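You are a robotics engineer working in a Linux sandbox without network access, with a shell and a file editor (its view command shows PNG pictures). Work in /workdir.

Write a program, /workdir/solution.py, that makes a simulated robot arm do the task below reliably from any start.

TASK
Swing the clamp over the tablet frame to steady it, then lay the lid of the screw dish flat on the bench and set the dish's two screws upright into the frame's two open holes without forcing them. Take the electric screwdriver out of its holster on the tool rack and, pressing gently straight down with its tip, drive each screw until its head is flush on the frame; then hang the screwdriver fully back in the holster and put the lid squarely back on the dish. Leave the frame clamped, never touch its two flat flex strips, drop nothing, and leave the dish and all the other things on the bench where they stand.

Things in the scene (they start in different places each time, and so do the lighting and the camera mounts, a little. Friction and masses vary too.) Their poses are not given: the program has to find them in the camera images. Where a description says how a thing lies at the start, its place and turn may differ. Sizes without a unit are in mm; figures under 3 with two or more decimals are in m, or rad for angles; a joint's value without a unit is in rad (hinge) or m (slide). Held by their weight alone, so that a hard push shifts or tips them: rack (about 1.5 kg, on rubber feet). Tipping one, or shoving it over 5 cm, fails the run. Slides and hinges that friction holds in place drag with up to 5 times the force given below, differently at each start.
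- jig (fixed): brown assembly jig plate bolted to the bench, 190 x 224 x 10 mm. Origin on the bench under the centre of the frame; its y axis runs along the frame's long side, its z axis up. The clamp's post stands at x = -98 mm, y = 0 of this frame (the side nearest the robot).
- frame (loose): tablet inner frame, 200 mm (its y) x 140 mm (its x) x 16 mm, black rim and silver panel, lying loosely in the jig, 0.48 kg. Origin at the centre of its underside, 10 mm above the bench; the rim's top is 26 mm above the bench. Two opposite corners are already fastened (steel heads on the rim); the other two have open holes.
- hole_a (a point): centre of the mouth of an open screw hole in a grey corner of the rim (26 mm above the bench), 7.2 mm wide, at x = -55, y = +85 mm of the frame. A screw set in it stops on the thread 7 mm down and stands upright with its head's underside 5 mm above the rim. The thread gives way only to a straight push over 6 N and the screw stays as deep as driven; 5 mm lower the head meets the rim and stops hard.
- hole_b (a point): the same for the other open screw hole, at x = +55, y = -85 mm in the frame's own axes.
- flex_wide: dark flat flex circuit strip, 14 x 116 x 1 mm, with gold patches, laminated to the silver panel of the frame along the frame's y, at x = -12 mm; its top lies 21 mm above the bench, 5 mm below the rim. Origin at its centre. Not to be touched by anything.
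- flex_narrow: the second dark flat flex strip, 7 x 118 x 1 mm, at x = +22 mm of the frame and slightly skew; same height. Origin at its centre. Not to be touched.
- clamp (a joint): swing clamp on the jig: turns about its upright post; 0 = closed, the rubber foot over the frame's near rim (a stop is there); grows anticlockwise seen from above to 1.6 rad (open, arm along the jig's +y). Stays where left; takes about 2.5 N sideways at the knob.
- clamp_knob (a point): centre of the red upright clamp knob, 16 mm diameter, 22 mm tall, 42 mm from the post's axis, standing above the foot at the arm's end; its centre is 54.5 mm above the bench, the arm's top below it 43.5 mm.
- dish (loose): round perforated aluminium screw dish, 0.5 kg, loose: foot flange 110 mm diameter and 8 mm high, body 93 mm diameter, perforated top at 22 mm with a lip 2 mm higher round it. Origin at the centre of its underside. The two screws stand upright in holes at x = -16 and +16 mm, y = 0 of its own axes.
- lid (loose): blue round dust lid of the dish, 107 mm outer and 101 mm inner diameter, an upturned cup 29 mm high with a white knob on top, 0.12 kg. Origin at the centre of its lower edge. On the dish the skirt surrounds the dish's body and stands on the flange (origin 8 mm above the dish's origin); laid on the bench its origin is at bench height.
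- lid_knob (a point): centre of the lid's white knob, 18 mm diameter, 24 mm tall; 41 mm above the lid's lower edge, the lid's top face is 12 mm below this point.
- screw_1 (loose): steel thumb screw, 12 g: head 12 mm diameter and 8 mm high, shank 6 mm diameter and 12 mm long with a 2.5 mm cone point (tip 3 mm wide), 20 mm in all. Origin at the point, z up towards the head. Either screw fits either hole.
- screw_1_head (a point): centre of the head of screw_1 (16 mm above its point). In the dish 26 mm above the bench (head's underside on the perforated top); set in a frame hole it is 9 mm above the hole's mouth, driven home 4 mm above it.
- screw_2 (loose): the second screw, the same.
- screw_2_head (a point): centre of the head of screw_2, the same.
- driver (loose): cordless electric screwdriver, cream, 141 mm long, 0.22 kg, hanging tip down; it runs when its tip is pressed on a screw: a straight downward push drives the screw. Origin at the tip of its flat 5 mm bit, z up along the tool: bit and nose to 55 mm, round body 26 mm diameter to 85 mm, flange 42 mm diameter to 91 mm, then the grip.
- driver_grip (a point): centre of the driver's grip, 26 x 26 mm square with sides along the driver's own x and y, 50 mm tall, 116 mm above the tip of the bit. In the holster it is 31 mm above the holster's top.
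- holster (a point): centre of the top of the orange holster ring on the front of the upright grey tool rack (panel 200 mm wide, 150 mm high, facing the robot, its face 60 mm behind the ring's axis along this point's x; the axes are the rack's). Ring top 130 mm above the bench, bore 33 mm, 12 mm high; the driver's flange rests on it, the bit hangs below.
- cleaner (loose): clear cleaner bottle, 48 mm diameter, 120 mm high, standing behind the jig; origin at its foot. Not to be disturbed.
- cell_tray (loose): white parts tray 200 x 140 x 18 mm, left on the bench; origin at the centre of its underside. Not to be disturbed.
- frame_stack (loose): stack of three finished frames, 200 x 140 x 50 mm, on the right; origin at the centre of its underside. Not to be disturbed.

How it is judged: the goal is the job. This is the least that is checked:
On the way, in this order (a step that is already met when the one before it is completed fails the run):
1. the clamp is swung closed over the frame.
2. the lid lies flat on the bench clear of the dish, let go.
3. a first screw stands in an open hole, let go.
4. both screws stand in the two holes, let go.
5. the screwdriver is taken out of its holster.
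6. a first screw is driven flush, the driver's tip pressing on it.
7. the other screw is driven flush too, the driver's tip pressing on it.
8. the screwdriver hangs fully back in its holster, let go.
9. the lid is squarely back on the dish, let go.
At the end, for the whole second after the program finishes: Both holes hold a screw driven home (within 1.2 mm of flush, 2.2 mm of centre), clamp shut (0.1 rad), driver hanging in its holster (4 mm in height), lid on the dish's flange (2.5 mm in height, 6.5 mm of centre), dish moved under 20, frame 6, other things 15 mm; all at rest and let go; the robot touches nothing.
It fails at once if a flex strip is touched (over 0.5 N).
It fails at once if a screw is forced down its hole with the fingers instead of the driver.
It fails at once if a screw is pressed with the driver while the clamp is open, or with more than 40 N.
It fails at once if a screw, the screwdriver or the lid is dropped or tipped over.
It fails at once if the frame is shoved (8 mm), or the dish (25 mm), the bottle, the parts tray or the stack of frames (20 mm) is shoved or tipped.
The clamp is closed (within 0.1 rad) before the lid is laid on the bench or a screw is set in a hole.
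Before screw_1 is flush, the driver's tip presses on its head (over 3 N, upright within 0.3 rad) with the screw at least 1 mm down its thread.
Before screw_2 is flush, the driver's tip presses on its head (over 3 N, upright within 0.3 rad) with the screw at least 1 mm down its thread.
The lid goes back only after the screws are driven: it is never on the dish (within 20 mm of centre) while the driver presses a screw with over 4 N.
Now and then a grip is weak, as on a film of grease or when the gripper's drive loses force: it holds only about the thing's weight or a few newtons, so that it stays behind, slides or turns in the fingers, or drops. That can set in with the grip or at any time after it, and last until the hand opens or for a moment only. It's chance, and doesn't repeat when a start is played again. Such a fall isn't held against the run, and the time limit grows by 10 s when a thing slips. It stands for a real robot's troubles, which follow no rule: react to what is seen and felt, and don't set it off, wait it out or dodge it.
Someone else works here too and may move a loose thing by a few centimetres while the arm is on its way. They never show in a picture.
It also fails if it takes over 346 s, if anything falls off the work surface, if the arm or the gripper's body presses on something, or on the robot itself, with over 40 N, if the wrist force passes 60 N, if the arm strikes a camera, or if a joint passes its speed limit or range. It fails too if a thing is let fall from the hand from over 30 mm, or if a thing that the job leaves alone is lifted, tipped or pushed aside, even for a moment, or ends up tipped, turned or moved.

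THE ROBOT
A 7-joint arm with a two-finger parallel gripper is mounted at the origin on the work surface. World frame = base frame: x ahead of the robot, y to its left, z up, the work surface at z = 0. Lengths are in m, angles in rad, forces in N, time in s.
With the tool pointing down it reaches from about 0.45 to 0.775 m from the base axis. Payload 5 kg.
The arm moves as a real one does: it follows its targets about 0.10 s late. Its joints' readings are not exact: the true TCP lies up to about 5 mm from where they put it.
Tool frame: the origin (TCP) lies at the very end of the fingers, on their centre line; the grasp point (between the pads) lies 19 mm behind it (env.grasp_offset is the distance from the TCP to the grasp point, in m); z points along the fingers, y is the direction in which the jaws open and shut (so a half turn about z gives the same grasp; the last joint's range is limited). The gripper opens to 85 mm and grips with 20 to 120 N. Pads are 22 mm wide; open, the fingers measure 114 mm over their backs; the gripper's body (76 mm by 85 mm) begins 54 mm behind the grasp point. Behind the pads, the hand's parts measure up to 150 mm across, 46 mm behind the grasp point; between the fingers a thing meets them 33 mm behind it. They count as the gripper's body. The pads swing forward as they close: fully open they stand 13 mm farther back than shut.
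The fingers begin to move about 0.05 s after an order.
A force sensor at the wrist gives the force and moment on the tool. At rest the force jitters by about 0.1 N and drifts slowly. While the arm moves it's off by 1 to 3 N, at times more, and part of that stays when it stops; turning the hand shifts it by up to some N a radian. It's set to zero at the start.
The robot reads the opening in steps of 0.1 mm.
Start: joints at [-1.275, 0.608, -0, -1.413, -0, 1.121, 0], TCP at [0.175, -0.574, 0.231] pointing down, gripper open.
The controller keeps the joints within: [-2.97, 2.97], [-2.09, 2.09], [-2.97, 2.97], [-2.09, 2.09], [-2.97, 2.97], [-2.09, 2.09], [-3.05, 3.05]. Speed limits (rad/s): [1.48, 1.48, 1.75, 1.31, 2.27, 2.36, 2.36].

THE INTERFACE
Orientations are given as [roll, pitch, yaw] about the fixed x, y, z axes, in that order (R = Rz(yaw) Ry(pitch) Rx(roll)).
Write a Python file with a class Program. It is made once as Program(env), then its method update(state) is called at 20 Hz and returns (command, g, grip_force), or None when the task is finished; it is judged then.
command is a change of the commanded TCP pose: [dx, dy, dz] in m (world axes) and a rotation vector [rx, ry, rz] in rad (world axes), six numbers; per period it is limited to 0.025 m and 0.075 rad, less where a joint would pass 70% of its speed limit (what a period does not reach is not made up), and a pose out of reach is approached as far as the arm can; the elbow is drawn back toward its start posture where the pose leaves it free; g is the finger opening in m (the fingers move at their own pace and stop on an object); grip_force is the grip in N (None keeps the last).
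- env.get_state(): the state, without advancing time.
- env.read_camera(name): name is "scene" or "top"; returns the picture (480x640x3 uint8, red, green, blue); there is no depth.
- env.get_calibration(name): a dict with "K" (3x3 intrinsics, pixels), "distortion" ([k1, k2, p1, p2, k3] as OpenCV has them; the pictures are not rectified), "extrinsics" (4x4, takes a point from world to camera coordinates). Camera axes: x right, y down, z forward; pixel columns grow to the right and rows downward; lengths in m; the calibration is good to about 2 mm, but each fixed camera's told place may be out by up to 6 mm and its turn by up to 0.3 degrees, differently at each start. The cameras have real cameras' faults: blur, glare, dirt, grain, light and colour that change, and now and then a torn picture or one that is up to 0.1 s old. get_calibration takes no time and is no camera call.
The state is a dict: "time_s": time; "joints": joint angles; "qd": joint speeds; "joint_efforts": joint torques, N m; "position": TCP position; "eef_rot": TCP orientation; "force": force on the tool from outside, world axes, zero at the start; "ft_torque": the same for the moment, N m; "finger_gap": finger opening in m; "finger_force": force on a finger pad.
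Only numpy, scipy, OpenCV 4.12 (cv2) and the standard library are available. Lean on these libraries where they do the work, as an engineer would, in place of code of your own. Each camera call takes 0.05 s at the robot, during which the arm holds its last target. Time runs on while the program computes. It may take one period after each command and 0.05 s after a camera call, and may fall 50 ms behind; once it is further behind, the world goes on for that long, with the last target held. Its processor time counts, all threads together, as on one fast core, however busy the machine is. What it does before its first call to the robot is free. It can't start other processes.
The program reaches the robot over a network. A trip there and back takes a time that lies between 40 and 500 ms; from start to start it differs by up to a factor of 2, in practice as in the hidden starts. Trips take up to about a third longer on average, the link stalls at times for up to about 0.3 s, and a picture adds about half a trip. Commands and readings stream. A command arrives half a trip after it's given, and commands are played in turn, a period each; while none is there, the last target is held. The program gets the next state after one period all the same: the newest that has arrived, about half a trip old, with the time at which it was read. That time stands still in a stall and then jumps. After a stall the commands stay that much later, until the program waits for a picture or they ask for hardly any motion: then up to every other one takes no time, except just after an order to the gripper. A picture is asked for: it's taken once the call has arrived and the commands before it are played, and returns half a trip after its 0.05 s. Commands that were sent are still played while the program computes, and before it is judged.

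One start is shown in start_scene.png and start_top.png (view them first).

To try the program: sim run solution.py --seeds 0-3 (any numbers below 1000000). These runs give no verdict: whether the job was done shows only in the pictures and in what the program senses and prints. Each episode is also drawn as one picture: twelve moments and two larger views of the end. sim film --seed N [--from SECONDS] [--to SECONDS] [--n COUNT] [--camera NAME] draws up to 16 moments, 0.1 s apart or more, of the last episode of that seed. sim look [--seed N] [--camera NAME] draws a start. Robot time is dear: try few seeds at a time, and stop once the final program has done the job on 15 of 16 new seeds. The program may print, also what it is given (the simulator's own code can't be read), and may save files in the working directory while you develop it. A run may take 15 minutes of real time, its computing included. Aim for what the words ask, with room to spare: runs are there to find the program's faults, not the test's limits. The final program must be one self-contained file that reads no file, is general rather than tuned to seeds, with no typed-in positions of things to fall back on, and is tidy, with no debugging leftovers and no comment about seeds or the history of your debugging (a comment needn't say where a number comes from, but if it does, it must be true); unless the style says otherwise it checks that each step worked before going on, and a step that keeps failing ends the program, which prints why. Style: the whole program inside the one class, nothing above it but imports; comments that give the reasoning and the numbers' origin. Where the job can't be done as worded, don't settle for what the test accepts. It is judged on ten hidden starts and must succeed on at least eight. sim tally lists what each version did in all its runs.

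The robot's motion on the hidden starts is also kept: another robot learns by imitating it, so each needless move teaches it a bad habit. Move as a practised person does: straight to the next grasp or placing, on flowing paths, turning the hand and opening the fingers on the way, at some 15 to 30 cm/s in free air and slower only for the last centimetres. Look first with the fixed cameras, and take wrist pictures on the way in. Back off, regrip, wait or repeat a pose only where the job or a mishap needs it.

View /workdir/start_scene.png

View /workdir/start_top.png

```bash
cd /workdir; ls -la; sim --help; sim run --help; sim look --help; sim film --help; nproc; python3 -c "import cv2,scipy,numpy;print(cv2.__version__,scipy.__version__,numpy.__version__)"; python3 -c "import matplotlib"
```

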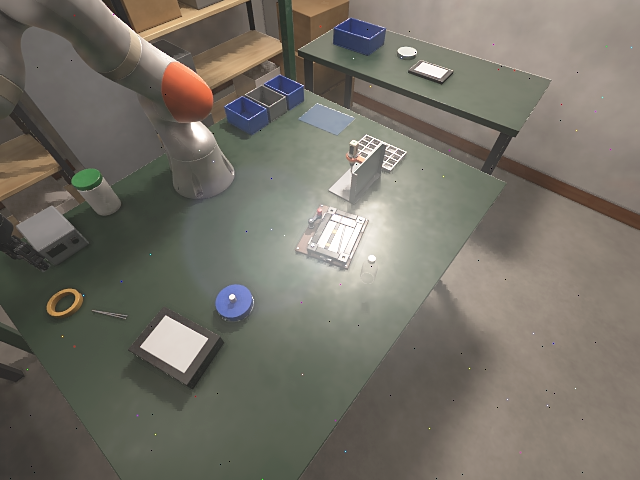

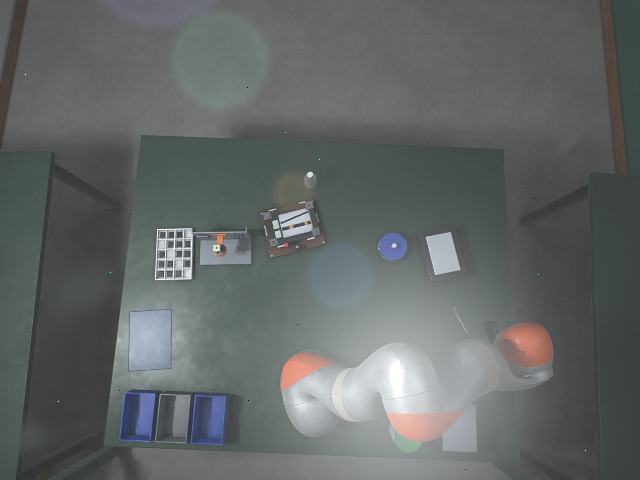

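```text
total 664
drwxr-xr-x  3 agent agent   4096 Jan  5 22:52 .
drwxr-xr-x 23 root  root    4096 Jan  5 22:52 ..
drwxr-xr-x  2 agent agent   4096 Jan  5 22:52 pics
-rw-r--r--  1 agent agent 311617 Jan  1  1970 start_scene.png
-rw-r--r--  1 agent agent 351185 Jan  1  1970 start_top.png
usage: sim [-h] {run,look,film,tally} ...

positional arguments:
  {run,look,film,tally}

options:
  -h, --help            show this help message and exit
usage: sim run [-h] [--seeds SEEDS] [--film] program

positional arguments:
  program

options:
  -h, --help     show this help message and exit
  --seeds SEEDS
  --film
usage: sim look [-h] [--seed SEED] [--camera CAMERA]

options:
  -h, --help       show this help message and exit
  --seed SEED
  --camera CAMERA
usage: sim film [-h] [--seed SEED] [--from START] [--to STOP] [--n N]
                [--camera CAMERA]

options:
  -h, --help       show this help message and exit
  --seed SEED
  --from START
  --to STOP
  --n N
  --camera CAMERA
4
4.12.0 1.16.1 2.3.5
Traceback (most recent call last):
  File "<string>", line 1, in <module>
    import matplotlib
ModuleNotFoundError: No module named 'matplotlib'
```

```bash
cd /workdir; ls pics; sim tally; sim look --seed 1; sim look --seed 2 --camera top; ls -la pics . 
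python3 -c "
import cv2
a=cv2.imread('start_top.png')[150:310,140:480];b=cv2.imread('start_scene.png')[120:340,180:420]
cv2.imwrite('/tmp/a.png',cv2.resize(a,None,fx=4,fy=4,interpolation=cv2.INTER_CUBIC));cv2.imwrite('/tmp/b.png',cv2.resize(b,None,fx=5,fy=5,interpolation=cv2.INTER_CUBIC))"
```

View /tmp/a.png

View /tmp/b.png

```text
no runs yet
picture: /workdir/pics/look_1.png
picture: /workdir/pics/look_2.png
.:
total 664
drwxr-xr-x  3 agent agent   4096 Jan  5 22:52 .
drwxr-xr-x 23 root  root    4096 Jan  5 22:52 ..
drwxr-xr-x  2 agent agent   4096 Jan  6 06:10 pics
-rw-r--r--  1 agent agent 311617 Jan  1  1970 start_scene.png
-rw-r--r--  1 agent agent 351185 Jan  1  1970 start_top.png

pics:
total 1036
drwxr-xr-x 2 agent agent   4096 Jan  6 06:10 .
drwxr-xr-x 3 agent agent   4096 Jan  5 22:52 ..
-rw-r--r-- 1 agent agent 381703 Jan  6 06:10 look_1.png
-rw-r--r-- 1 agent agent 667071 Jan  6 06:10 look_2.png
```

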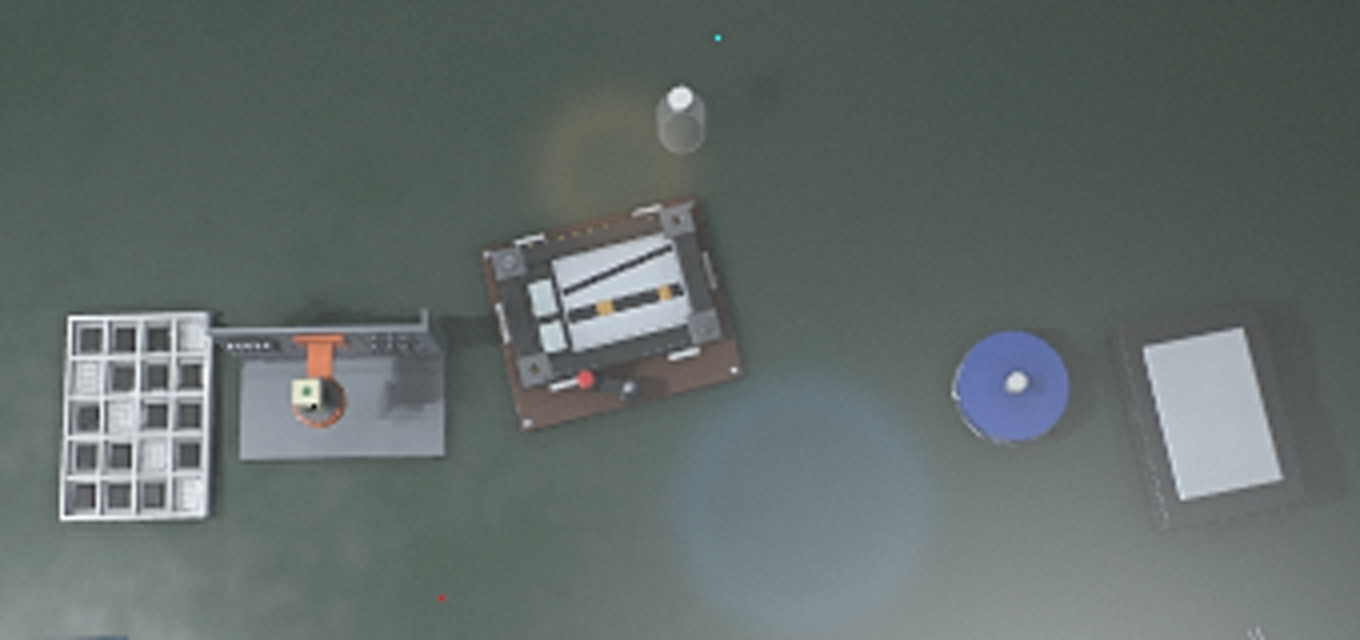

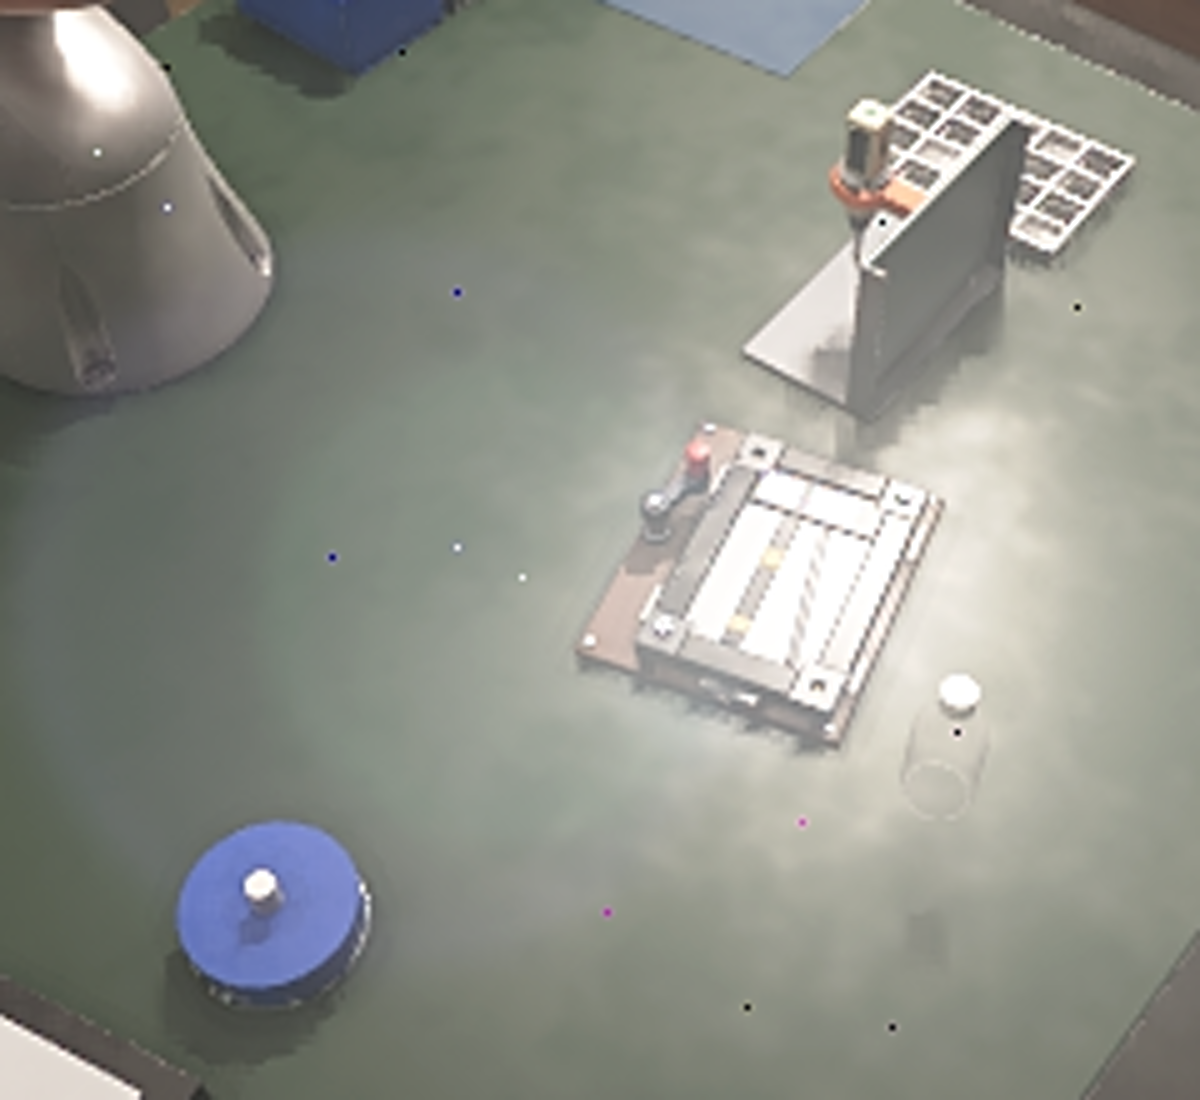

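```bash
cd /workdir; mkdir -p data dev; cat > dev/grab.py <<'E'
import numpy as np, pickle, time, os
class Program:
    def __init__(s, env):
        s.env=env
        d={'cal':{n:env.get_calibration(n) for n in('top','scene')},'st':env.get_state(),'img':{'top':[],'scene':[]}}
        ts=[]
        for i in range(3):
            for n in('top','scene'):
                d['img'][n].append(env.read_camera(n)); ts.append(env.get_state()['time_s'])
        f='data/g_%d.pkl'%(time.time()*1000)
        pickle.dump(d,open(f,'wb'))
        print(f,ts,env.grasp_offset,[a for a in dir(env) if a[0]!='_'])
    def update(s,st): return None
E
time sim run dev/grab.py --seeds 0-11; ls data pics; python3 -c "
import pickle,glob,numpy as np
np.set_printoptions(precision=4,suppress=True)
for f in sorted(glob.glob('data/g_*'))[:2]:
  d=pickle.load(open(f,'rb'));print(d['cal'],d['st'])"
```

```text
seed 0: ran (3.08 s)
  peaks (forces smoothed over 0.04 s; joint_speed as a share of its limit): {'wrist_N': 0.03, 'joint_speed': 0.0}
  printed:
    data/g_1799217330925.pkl [0.2083, 0.5, 0.8, 1.1167, 1.4167, 1.7] 0.0187 ['IKError', 'get_calibration', 'get_state', 'grasp_offset', 'read_camera']
seed 1: ran (2.93 s)
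  peaks (forces smoothed over 0.04 s; joint_speed as a share of its limit): {'wrist_N': 0.03, 'joint_speed': 0.0}
  printed:
    data/g_1799217330182.pkl [0.1917, 0.475, 0.75, 1.0167, 1.2833, 1.5583] 0.0187 ['IKError', 'get_calibration', 'get_state', 'grasp_offset', 'read_camera']
seed 2: ran (3.48 s)
  peaks (forces smoothed over 0.04 s; joint_speed as a share of its limit): {'wrist_N': 0.03, 'joint_speed': 0.0}
  printed:
    data/g_1799217330314.pkl [0.2583, 0.6167, 0.975, 1.3583, 1.7083, 2.0667] 0.0187 ['IKError', 'get_calibration', 'get_state', 'grasp_offset', 'read_camera']
seed 3: ran (2.97 s)
  peaks (forces smoothed over 0.04 s; joint_speed as a share of its limit): {'wrist_N': 0.03, 'joint_speed': 0.0}
  printed:
    data/g_1799217330786.pkl [0.1917, 0.475, 0.7417, 1.025, 1.3167, 1.5917] 0.0187 ['IKError', 'get_calibration', 'get_state', 'grasp_offset', 'read_camera']
seed 4: ran (3.35 s)
  peaks (forces smoothed over 0.04 s; joint_speed as a share of its limit): {'wrist_N': 0.03, 'joint_speed': 0.0}
  printed:
    data/g_1799217337088.pkl [0.25, 0.6083, 0.95, 1.2917, 1.625, 1.95] 0.0187 ['IKError', 'get_calibration', 'get_state', 'grasp_offset', 'read_camera']
seed 5: ran (2.92 s)
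  peaks (forces smoothed over 0.04 s; joint_speed as a share of its limit): {'wrist_N': 0.03, 'joint_speed': 0.0}
  printed:
    data/g_1799217336921.pkl [0.1917, 0.45, 0.7333, 1.0, 1.275, 1.55] 0.0187 ['IKError', 'get_calibration', 'get_state', 'grasp_offset', 'read_camera']
seed 6: ran (3.56 s)
  peaks (forces smoothed over 0.04 s; joint_speed as a share of its limit): {'wrist_N': 0.03, 'joint_speed': 0.0}
  printed:
    data/g_1799217338231.pkl [0.25, 0.5917, 0.95, 1.4417, 1.7833, 2.15] 0.0187 ['IKError', 'get_calibration', 'get_state', 'grasp_offset', 'read_camera']
seed 7: ran (3.19 s)
  peaks (forces smoothed over 0.04 s; joint_speed as a share of its limit): {'wrist_N': 0.03, 'joint_speed': 0.0}
  printed:
    data/g_1799217338146.pkl [0.225, 0.5333, 0.8667, 1.175, 1.4917, 1.8] 0.0187 ['IKError', 'get_calibration', 'get_state', 'grasp_offset', 'read_camera']
seed 8: ran (3.63 s)
  peaks (forces smoothed over 0.04 s; joint_speed as a share of its limit): {'wrist_N': 0.03, 'joint_speed': 0.0}
  printed:
    data/g_1799217344267.pkl [0.2917, 0.675, 1.0667, 1.45, 1.8333, 2.2] 0.0187 ['IKError', 'get_calibration', 'get_state', 'grasp_offset', 'read_camera']
seed 9: ran (3.92 s)
  peaks (forces smoothed over 0.04 s; joint_speed as a share of its limit): {'wrist_N': 0.03, 'joint_speed': 0.0}
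  printed:
    data/g_1799217344557.pkl [0.3083, 0.725, 1.1833, 1.6167, 2.05, 2.4917] 0.0187 ['IKError', 'get_calibration', 'get_state', 'grasp_offset', 'read_camera']
seed 10: ran (2.86 s)
  peaks (forces smoothed over 0.04 s; joint_speed as a share of its limit): {'wrist_N': 0.03, 'joint_speed': 0.0}
  printed:
    data/g_1799217345078.pkl [0.1833, 0.4417, 0.7, 0.9083, 1.2417, 1.4833] 0.0187 ['IKError', 'get_calibration', 'get_state', 'grasp_offset', 'read_camera']
seed 11: ran (3.07 s)
  peaks (forces smoothed over 0.04 s; joint_speed as a share of its limit): {'wrist_N': 0.03, 'joint_speed': 0.0}
  printed:
    data/g_1799217345065.pkl [0.2083, 0.4917, 0.8, 1.1, 1.3833, 1.6833] 0.0187 ['IKError', 'get_calibration', 'get_state', 'grasp_offset', 'read_camera']
12 run
data:
g_1799217330182.pkl
g_1799217330314.pkl
g_1799217330786.pkl
g_1799217330925.pkl
g_1799217336921.pkl
g_1799217337088.pkl
g_1799217338146.pkl
g_1799217338231.pkl
g_1799217344267.pkl
g_1799217344557.pkl
g_1799217345065.pkl
g_1799217345078.pkl

pics:
look_1.png
look_2.png
{'top': {'K': array([[489.59,   0.  , 316.41],
       [  0.  , 489.59, 217.19],
       [  0.  ,   0.  ,   1.  ]]), 'distortion': array([0., 0., 0., 0., 0.]), 'extrinsics': array([[-0.0321, -0.9994, -0.0098,  0.0268],
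       [-0.9745,  0.0335, -0.2219,  0.6087],
       [ 0.2221,  0.0024, -0.975 ,  1.8355],
       [ 0.    ,  0.    ,  0.    ,  1.    ]])}, 'scene': {'K': array([[329.5111,   0.    , 319.5   ],
       [  0.    , 329.5111, 239.5   ],
       [  0.    ,   0.    ,   1.    ]]), 'distortion': array([-0.0091,  0.0116,  0.    ,  0.    ,  0.    ]), 'extrinsics': array([[ 0.8005,  0.5992,  0.0067, -0.481 ],
       [ 0.4743, -0.6267, -0.6182, -0.2068],
       [-0.3663,  0.4981, -0.786 ,  1.3018],
       [ 0.    ,  0.    ,  0.    ,  1.    ]])}} {'time_s': 0.0, 'joints': array([-1.275 ,  0.6078,  0.    , -1.4132,  0.    ,  1.1206, -0.    ]), 'qd': array([-0.0025,  0.0002,  0.0033,  0.0029,  0.0018,  0.0025,  0.0015]), 'joint_efforts': array([ -0.0083, -58.2035,  -0.5573,  23.9241,  -0.645 ,  -0.0127,
         0.0101]), 'position': array([ 0.1749, -0.5739,  0.2313]), 'eef_rot': array([-3.1416,  0.    , -1.275 ]), 'force': array([0., 0., 0.]), 'ft_torque': array([ 0.0024, -0.0056,  0.0017]), 'finger_force': 0.0, 'finger_gap': 0.0854}
{'top': {'K': array([[489.59,   0.  , 316.41],
       [  0.  , 489.59, 217.19],
       [  0.  ,   0.  ,   1.  ]]), 'distortion': array([0., 0., 0., 0., 0.]), 'extrinsics': array([[-0.0575, -0.9983,  0.0026,  0.0253],
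       [-0.9736,  0.0554, -0.2215,  0.619 ],
       [ 0.2209, -0.0153, -0.9752,  1.8389],
       [ 0.    ,  0.    ,  0.    ,  1.    ]])}, 'scene': {'K': array([[329.5111,   0.    , 319.5   ],
       [  0.    , 329.5111, 239.5   ],
       [  0.    ,   0.    ,   1.    ]]), 'distortion': array([-0.0091,  0.0116,  0.    ,  0.    ,  0.    ]), 'extrinsics': array([[ 0.7837,  0.6211, -0.0133, -0.4659],
       [ 0.4986, -0.6417, -0.5827, -0.2459],
       [-0.3705,  0.45  , -0.8126,  1.3194],
       [ 0.    ,  0.    ,  0.    ,  1.    ]])}} {'time_s': 0.0, 'joints': array([-1.275 ,  0.6078,  0.    , -1.4132, -0.    ,  1.1206,  0.    ]), 'qd': array([ 0.0019,  0.0014,  0.0019, -0.0018,  0.0014,  0.001 ,  0.0006]), 'joint_efforts': array([ -0.01  , -58.2137,  -0.5739,  23.9108,  -0.6518,  -0.0162,
        -0.0017]), 'position': array([ 0.1749, -0.5739,  0.2313]), 'eef_rot': array([ 3.1416,  0.    , -1.275 ]), 'force': array([0., 0., 0.]), 'ft_torque': array([ 0.0006,  0.0032, -0.0017]), 'finger_force': 0.0, 'finger_gap': 0.0854}

real	0m21.524s
user	0m0.028s
sys	0m0.004s
```

```bash
cd /workdir; i=0; for t in 330925 330182 330314 330786 337088 336921 338231 338146 344267 344557 345078 345065; do mv data/g_1799217$t.pkl data/s$i.pkl; i=$((i+1)); done
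cat > dev/u.py <<'E'
import numpy as np,cv2,pickle
np.set_printoptions(precision=4,suppress=True,linewidth=200)
def load(i): return pickle.load(open(f'/workdir/data/s{i}.pkl','rb'))
def proj(c,P):
    P=np.asarray(P,float);E=c['extrinsics'];Q=P@E[:3,:3].T+E[:3,3];x=Q[...,:2]/Q[...,2:];r=(x*x).sum(-1,keepdims=True);k=c['distortion']
    x=x*(1+k[0]*r+k[1]*r*r);return x*c['K'][0,0]+c['K'][:2,2]
def ortho(c,im,cx,cy,z,w,h,res,yaw=0):
    u,v=np.meshgrid((np.arange(w)-(w-1)/2)*res,(np.arange(h)-(h-1)/2)*res)
    a,b=-v,-u;C,S=np.cos(yaw),np.sin(yaw)
    p=proj(c,np.stack([cx+C*a-S*b,cy+S*a+C*b,0*u+z],-1)).astype('f4')
    return cv2.remap(im,p[...,0],p[...,1],cv2.INTER_CUBIC)
def med(l): return np.median(l,0).astype('u1')
def grid(l,n):
    l=list(l)
    while len(l)%n:l.append(l[0]*0)
    return np.vstack([np.hstack(l[i:i+n]) for i in range(0,len(l),n)])
def save(f,im): cv2.imwrite(f,np.ascontiguousarray(im[...,::-1]) if im.ndim==3 else im)
E
cd dev; python3 -c "
from u import *
for n in('top','scene'):
  save(f'/tmp/{n}.png',grid([ortho(d['cal'][n],med(d['img'][n]),.55,0,.026,640,320,.002) for d in map(load,range(12))],3))
for i in range(12):
  d=load(i);print([(-c['extrinsics'][:3,:3].T@c['extrinsics'][:3,3],c['K'][0,0]) for c in d['cal'].values()])
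"
```

View /tmp/top.png

View /tmp/scene.png

```text
[(array([ 0.2039, -0.0085,  1.9039]), np.float64(489.59)), (array([ 0.9572, -0.4684,  0.9368]), np.float64(329.51111111111106))]
[(array([0.1864, 0.0021, 1.925 ]), np.float64(489.59)), (array([ 0.96  , -0.4898,  0.8985]), np.float64(329.51111111111106))]
[(array([0.1978, 0.019 , 1.9303]), np.float64(489.59)), (array([ 0.9765, -0.4622,  0.9226]), np.float64(329.51111111111106))]
[(array([0.2109, 0.0022, 1.9312]), np.float64(489.59)), (array([ 0.9757, -0.4776,  0.9239]), np.float64(329.51111111111106))]
[(array([ 0.1875, -0.011 ,  1.9284]), np.float64(489.59)), (array([ 0.9733, -0.4526,  0.9235]), np.float64(329.51111111111106))]
[(array([0.1964, 0.0139, 1.916 ]), np.float64(489.59)), (array([ 0.9635, -0.4806,  0.9227]), np.float64(329.51111111111106))]
[(array([ 0.2235, -0.0121,  1.9184]), np.float64(489.59)), (array([ 0.9589, -0.4742,  0.9294]), np.float64(329.51111111111106))]
[(array([ 0.1832, -0.0074,  1.909 ]), np.float64(489.59)), (array([ 0.9514, -0.4855,  0.8978]), np.float64(329.51111111111106))]
[(array([0.2184, 0.0105, 1.9208]), np.float64(489.59)), (array([ 0.9905, -0.4691,  0.8975]), np.float64(329.51111111111106))]
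[(array([0.1968, 0.0014, 1.9297]), np.float64(489.59)), (array([ 0.9647, -0.4613,  0.9096]), np.float64(329.51111111111106))]
[(array([ 0.2232, -0.0076,  1.9353]), np.float64(489.59)), (array([ 0.9604, -0.4634,  0.921 ]), np.float64(329.51111111111106))]
[(array([ 0.1934, -0.0061,  1.9355]), np.float64(489.59)), (array([ 0.9519, -0.4519,  0.9219]), np.float64(329.51111111111106))]
```

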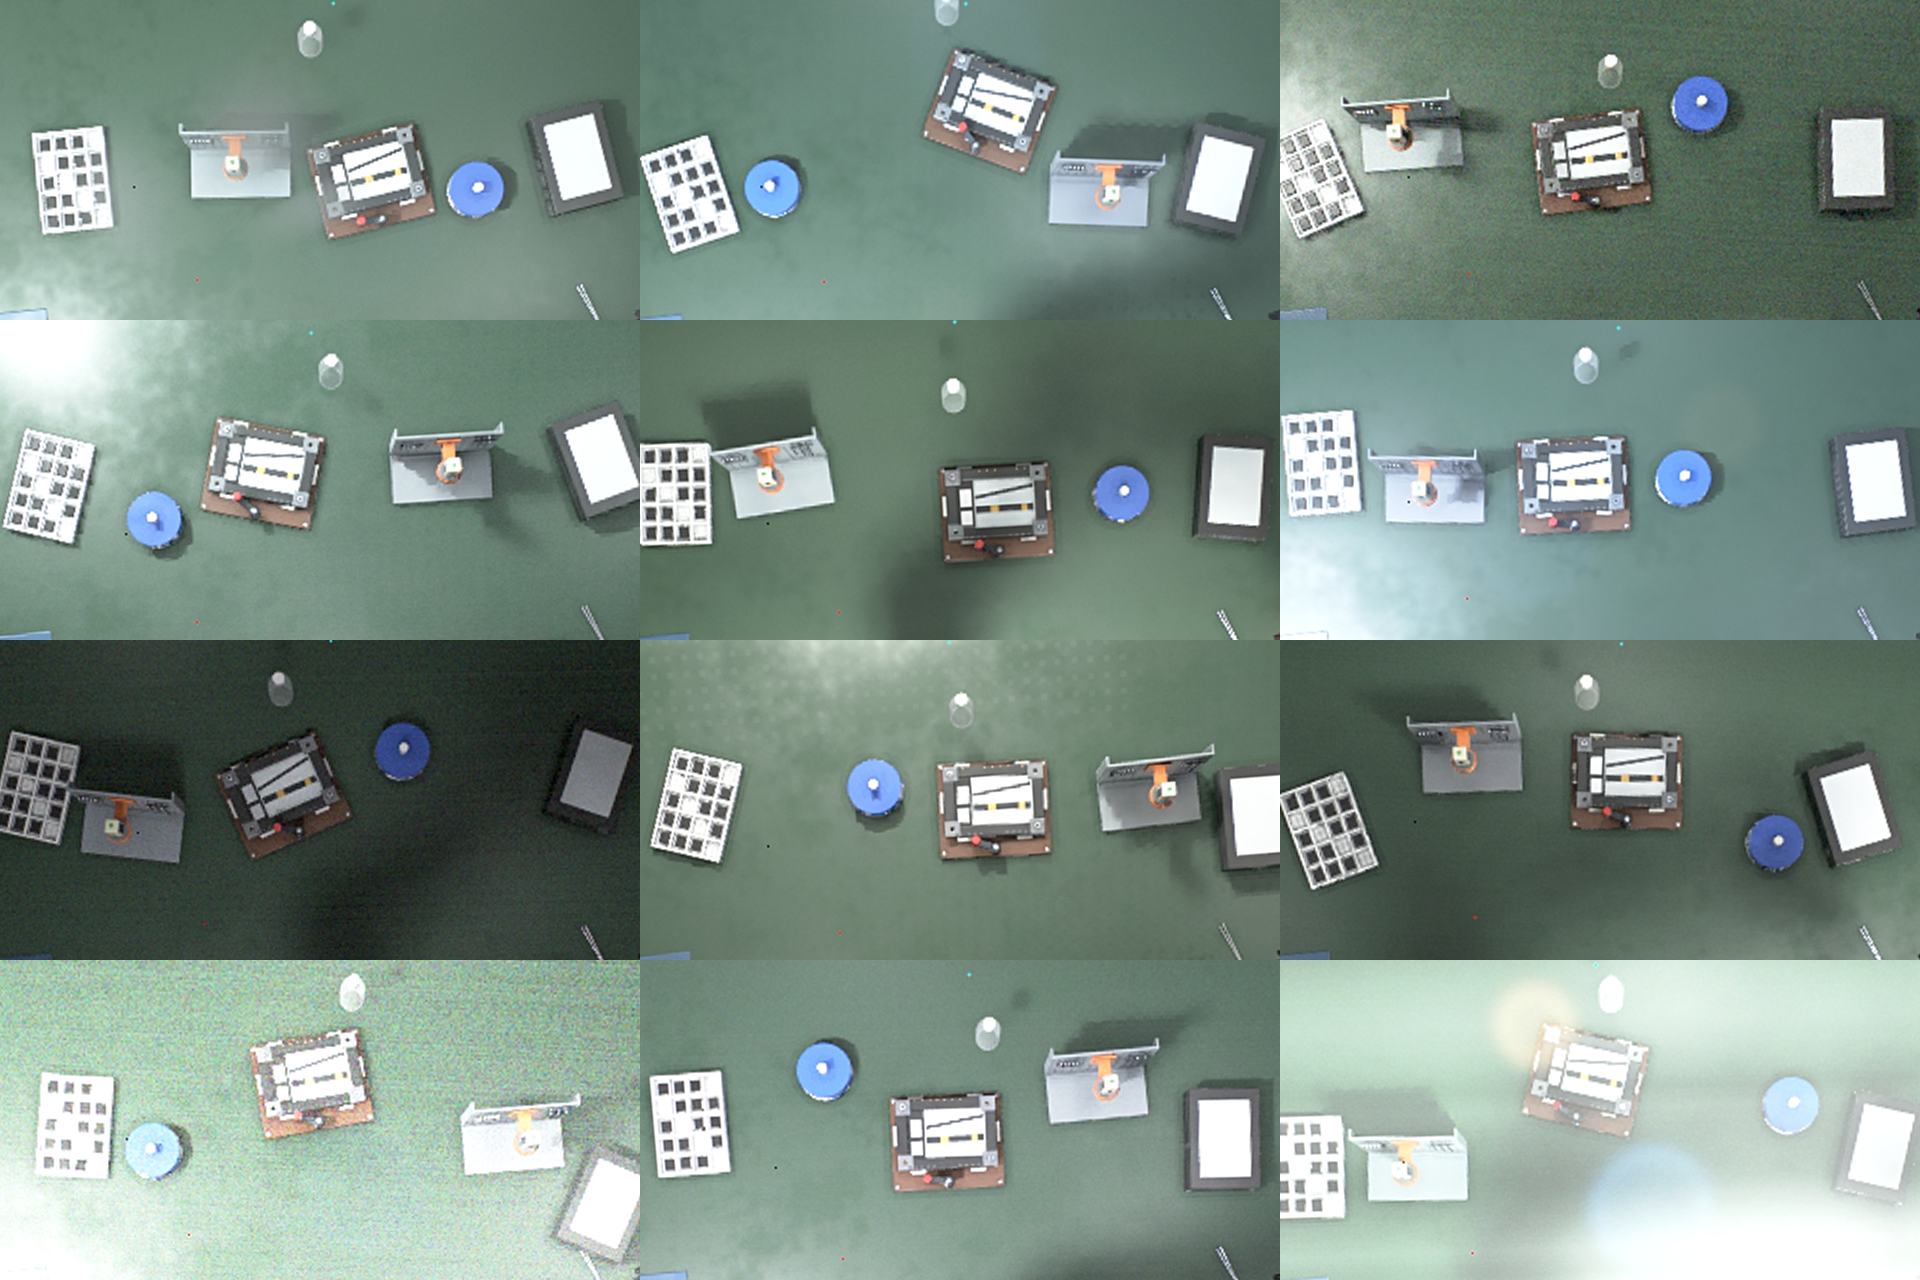

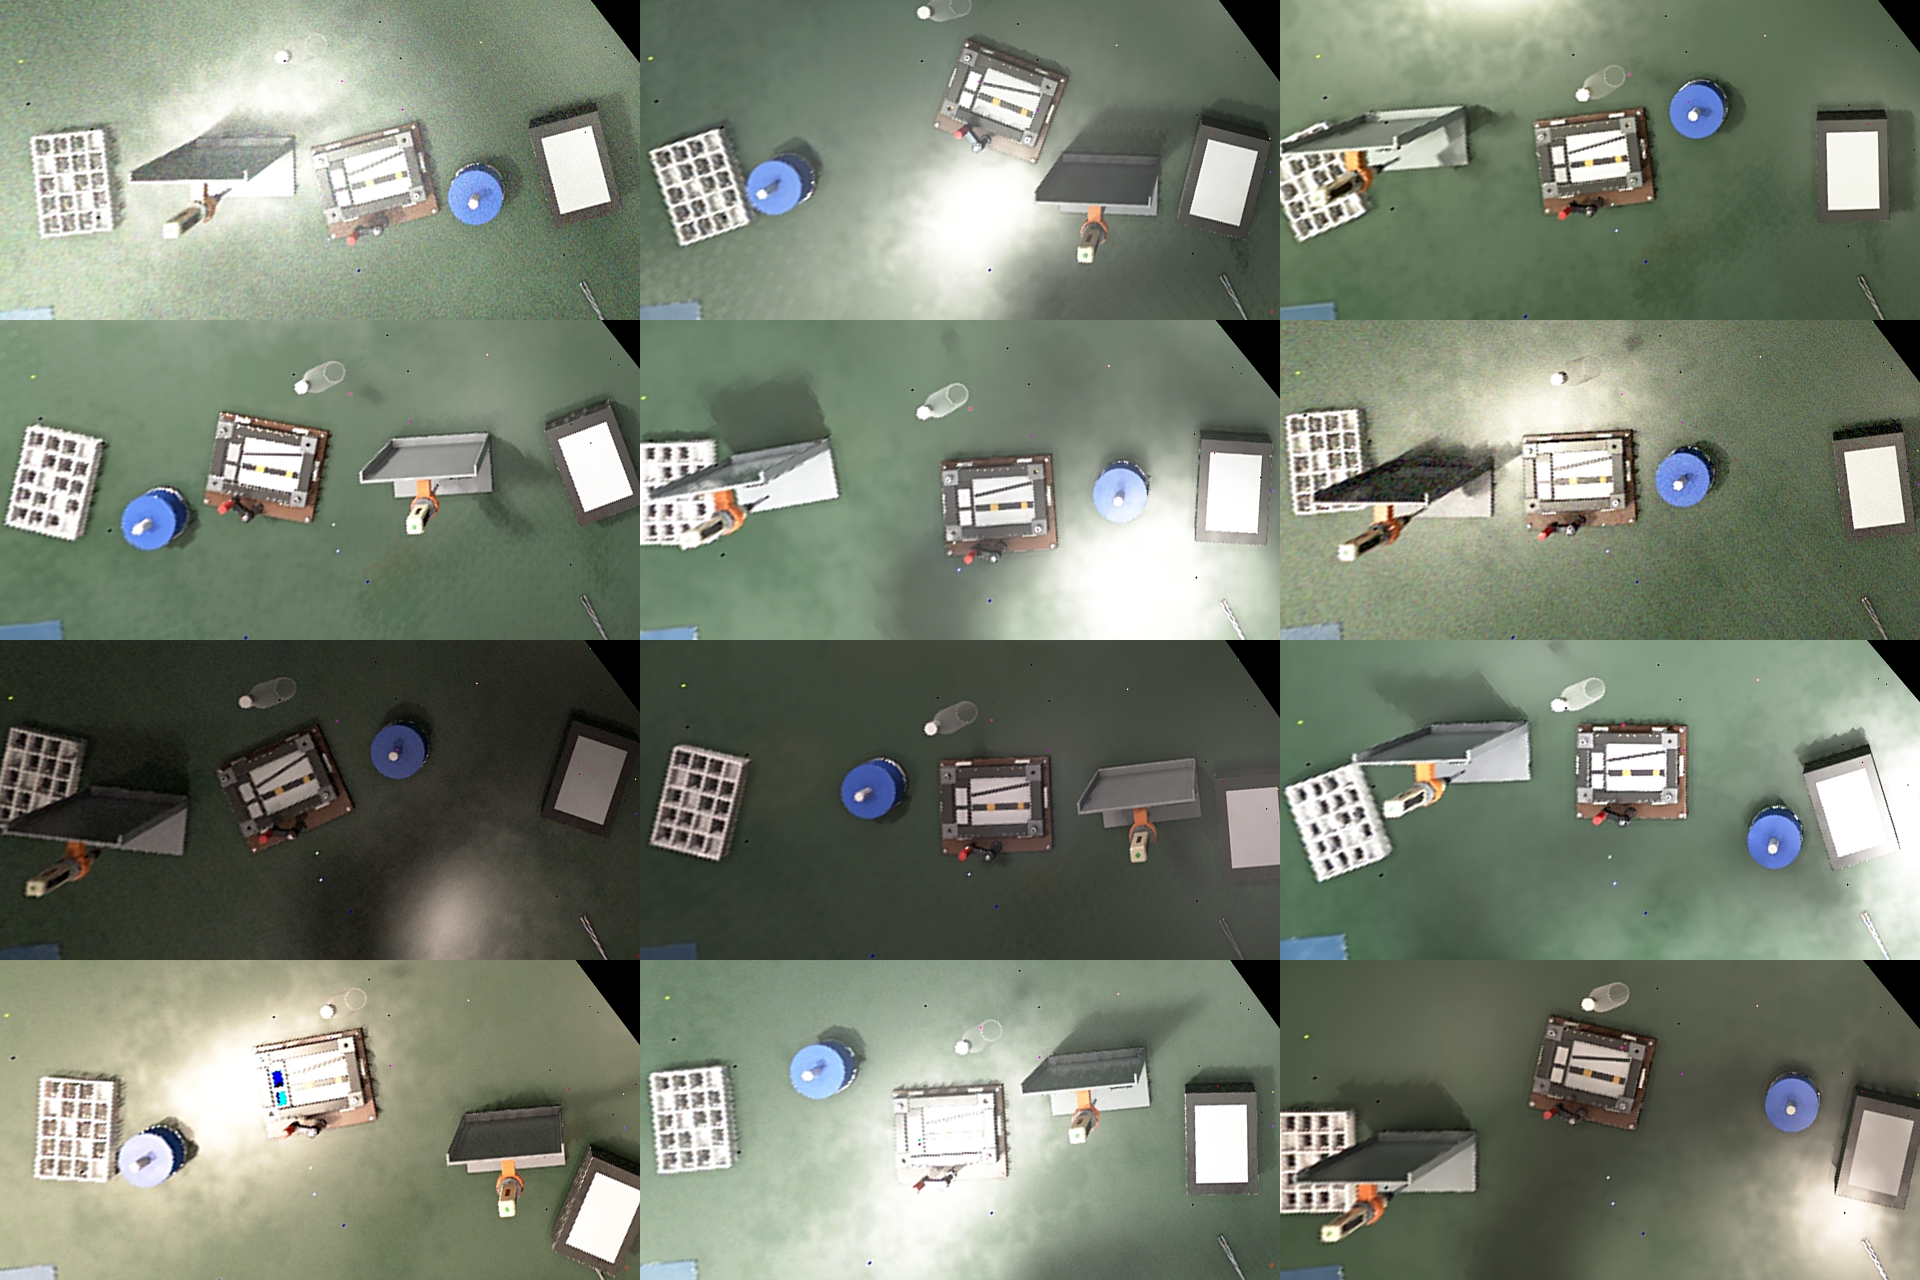

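View /workdir/pics/look_2.png

```bash
cd /workdir/dev; cat > avg.py <<'E'
from u import *
from scipy.optimize import minimize
D=[load(i) for i in range(12)]
def tmpl(res,n):
    u,v=np.meshgrid((np.arange(n)-(n-1)/2)*res,(np.arange(n)-(n-1)/2)*res);x,y=-v,-u
    t=np.full((n,n),.35,'f4');t[(abs(x)<70)&(abs(y)<100)]=.2;t[(abs(x)<42)&(abs(y)<72)]=1
    t[(abs(abs(x)-55)<13)&(abs(abs(y)-85)<13)]=.5;t[(abs(x+12)<7)&(abs(y+10)<58)]=.2
    return cv2.GaussianBlur(t,(0,0),1)
T=tmpl(2,120);poses={}
def g(im): return im.astype('f4').mean(2)
for n in('top','scene'):
  for i,d in enumerate(D):
    im=g(med(d['img'][n]));best=(-1,)
    for yaw in np.arange(-.6,.6,.05):
        o=ortho(d['cal'][n],im,.58,0,.026,300,300,.002,yaw);r=cv2.matchTemplate(o,T[20:100,5:115],cv2.TM_CCOEFF_NORMED);_,m,_,l=cv2.minMaxLoc(r)
        a,b=-(l[1]+40-150)*.002,-(l[0]+55-150)*.002
        best=max(best,(m,.58+a*np.cos(yaw)-b*np.sin(yaw),a*np.sin(yaw)+b*np.cos(yaw),yaw))
    poses[n,i]=np.array(best[1:]);print(n,i,np.array(best))
out=[]
for n in('top','scene'):
  ims=[np.mean(d['img'][n],0).astype('f4') for d in D]
  def V(i,p,im,res=.002,w=110,h=80): return ortho(D[i]['cal'][n],im,p[0],p[1],.026,w,h,res,p[2])
  def N(a): a=a-cv2.GaussianBlur(a,(0,0),6);return a/a.std()
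  for it in range(3):
    M=np.mean([N(V(i,poses[n,i],g(ims[i]))) for i in range(12)],0)
    for i in range(12):
      G=g(ims[i]);p=poses[n,i]
      poses[n,i]=minimize(lambda p:-(N(V(i,p,G))*M).mean(),p,method='Nelder-Mead',options=dict(initial_simplex=np.vstack([p,p+np.diag([.002,.002,.02])]),xatol=1e-5)).x
  A=np.mean([(lambda a:(a-a.mean())/a.std())(V(i,poses[n,i],ims[i],.00025,1000,1000)) for i in range(12)],0)
  A=A+1.0*(A-cv2.GaussianBlur(A,(0,0),10))
  A=np.clip(A*48+105,0,255).astype('u1')
  for k in range(-120,121,20):
    cv2.putText(A,str(-k),(490+k*4,12),0,.4,(255,255,0));cv2.putText(A,str(-k),(0,504+k*4),0,.4,(255,255,0))
    for j in range(-120,121,20): cv2.circle(A,(500+k*4,500+j*4),1,(255,0,255))
  out.append(A)
save('/tmp/a.png',np.hstack(out));pickle.dump(poses,open('poses.pkl','wb'))
E
python3 avg.py
```

View /tmp/a.png

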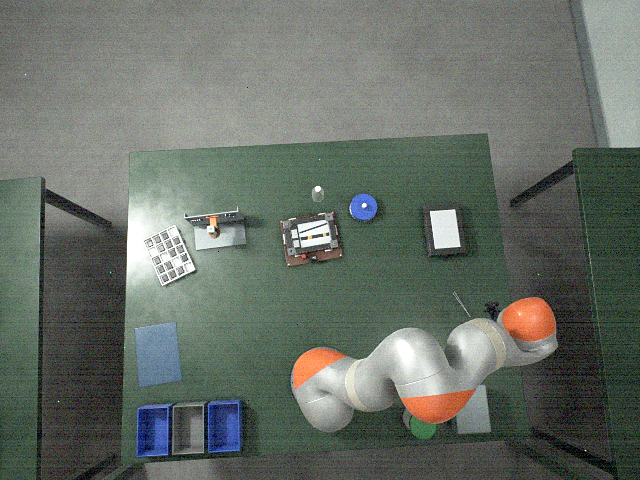

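```text
top 0 [ 0.6977  0.5257 -0.1026  0.25  ]
top 1 [ 0.7124  0.6642 -0.0669 -0.35  ]
top 2 [0.7172 0.5645 0.0145 0.1   ]
top 3 [ 0.6652  0.5799  0.1102 -0.2   ]
top 4 [ 0.7268  0.5056 -0.0738  0.05  ]
top 5 [0.6818 0.5573 0.0529 0.05  ]
top 6 [0.7456 0.5778 0.0772 0.4   ]
top 7 [ 0.686   0.5494 -0.0696  0.05  ]
top 8 [ 0.7549  0.606  -0.056   0.    ]
top 9 [0.6083 0.6404 0.0152 0.15  ]
top 10 [0.6755 0.5248 0.0233 0.05  ]
top 11 [ 0.6191  0.6475  0.022  -0.25  ]
scene 0 [ 0.5619  0.5175 -0.1027  0.25  ]
scene 1 [ 0.6891  0.6764 -0.0799 -0.35  ]
scene 2 [0.7006 0.555  0.0185 0.15  ]
scene 3 [ 0.6602  0.5823  0.1118 -0.2   ]
scene 4 [ 0.6801  0.5068 -0.0717  0.1   ]
scene 5 [0.5117 0.5594 0.051  0.05  ]
scene 6 [0.7176 0.5817 0.0832 0.4   ]
scene 7 [ 0.7179  0.5472 -0.0657  0.05  ]
scene 8 [ 0.6588  0.616  -0.058   0.    ]
scene 9 [ 0.4062  0.6356 -0.0037  0.3   ]
scene 10 [ 0.4458  0.5645 -0.171   0.05  ]
scene 11 [ 0.7123  0.6554  0.0194 -0.2   ]
```

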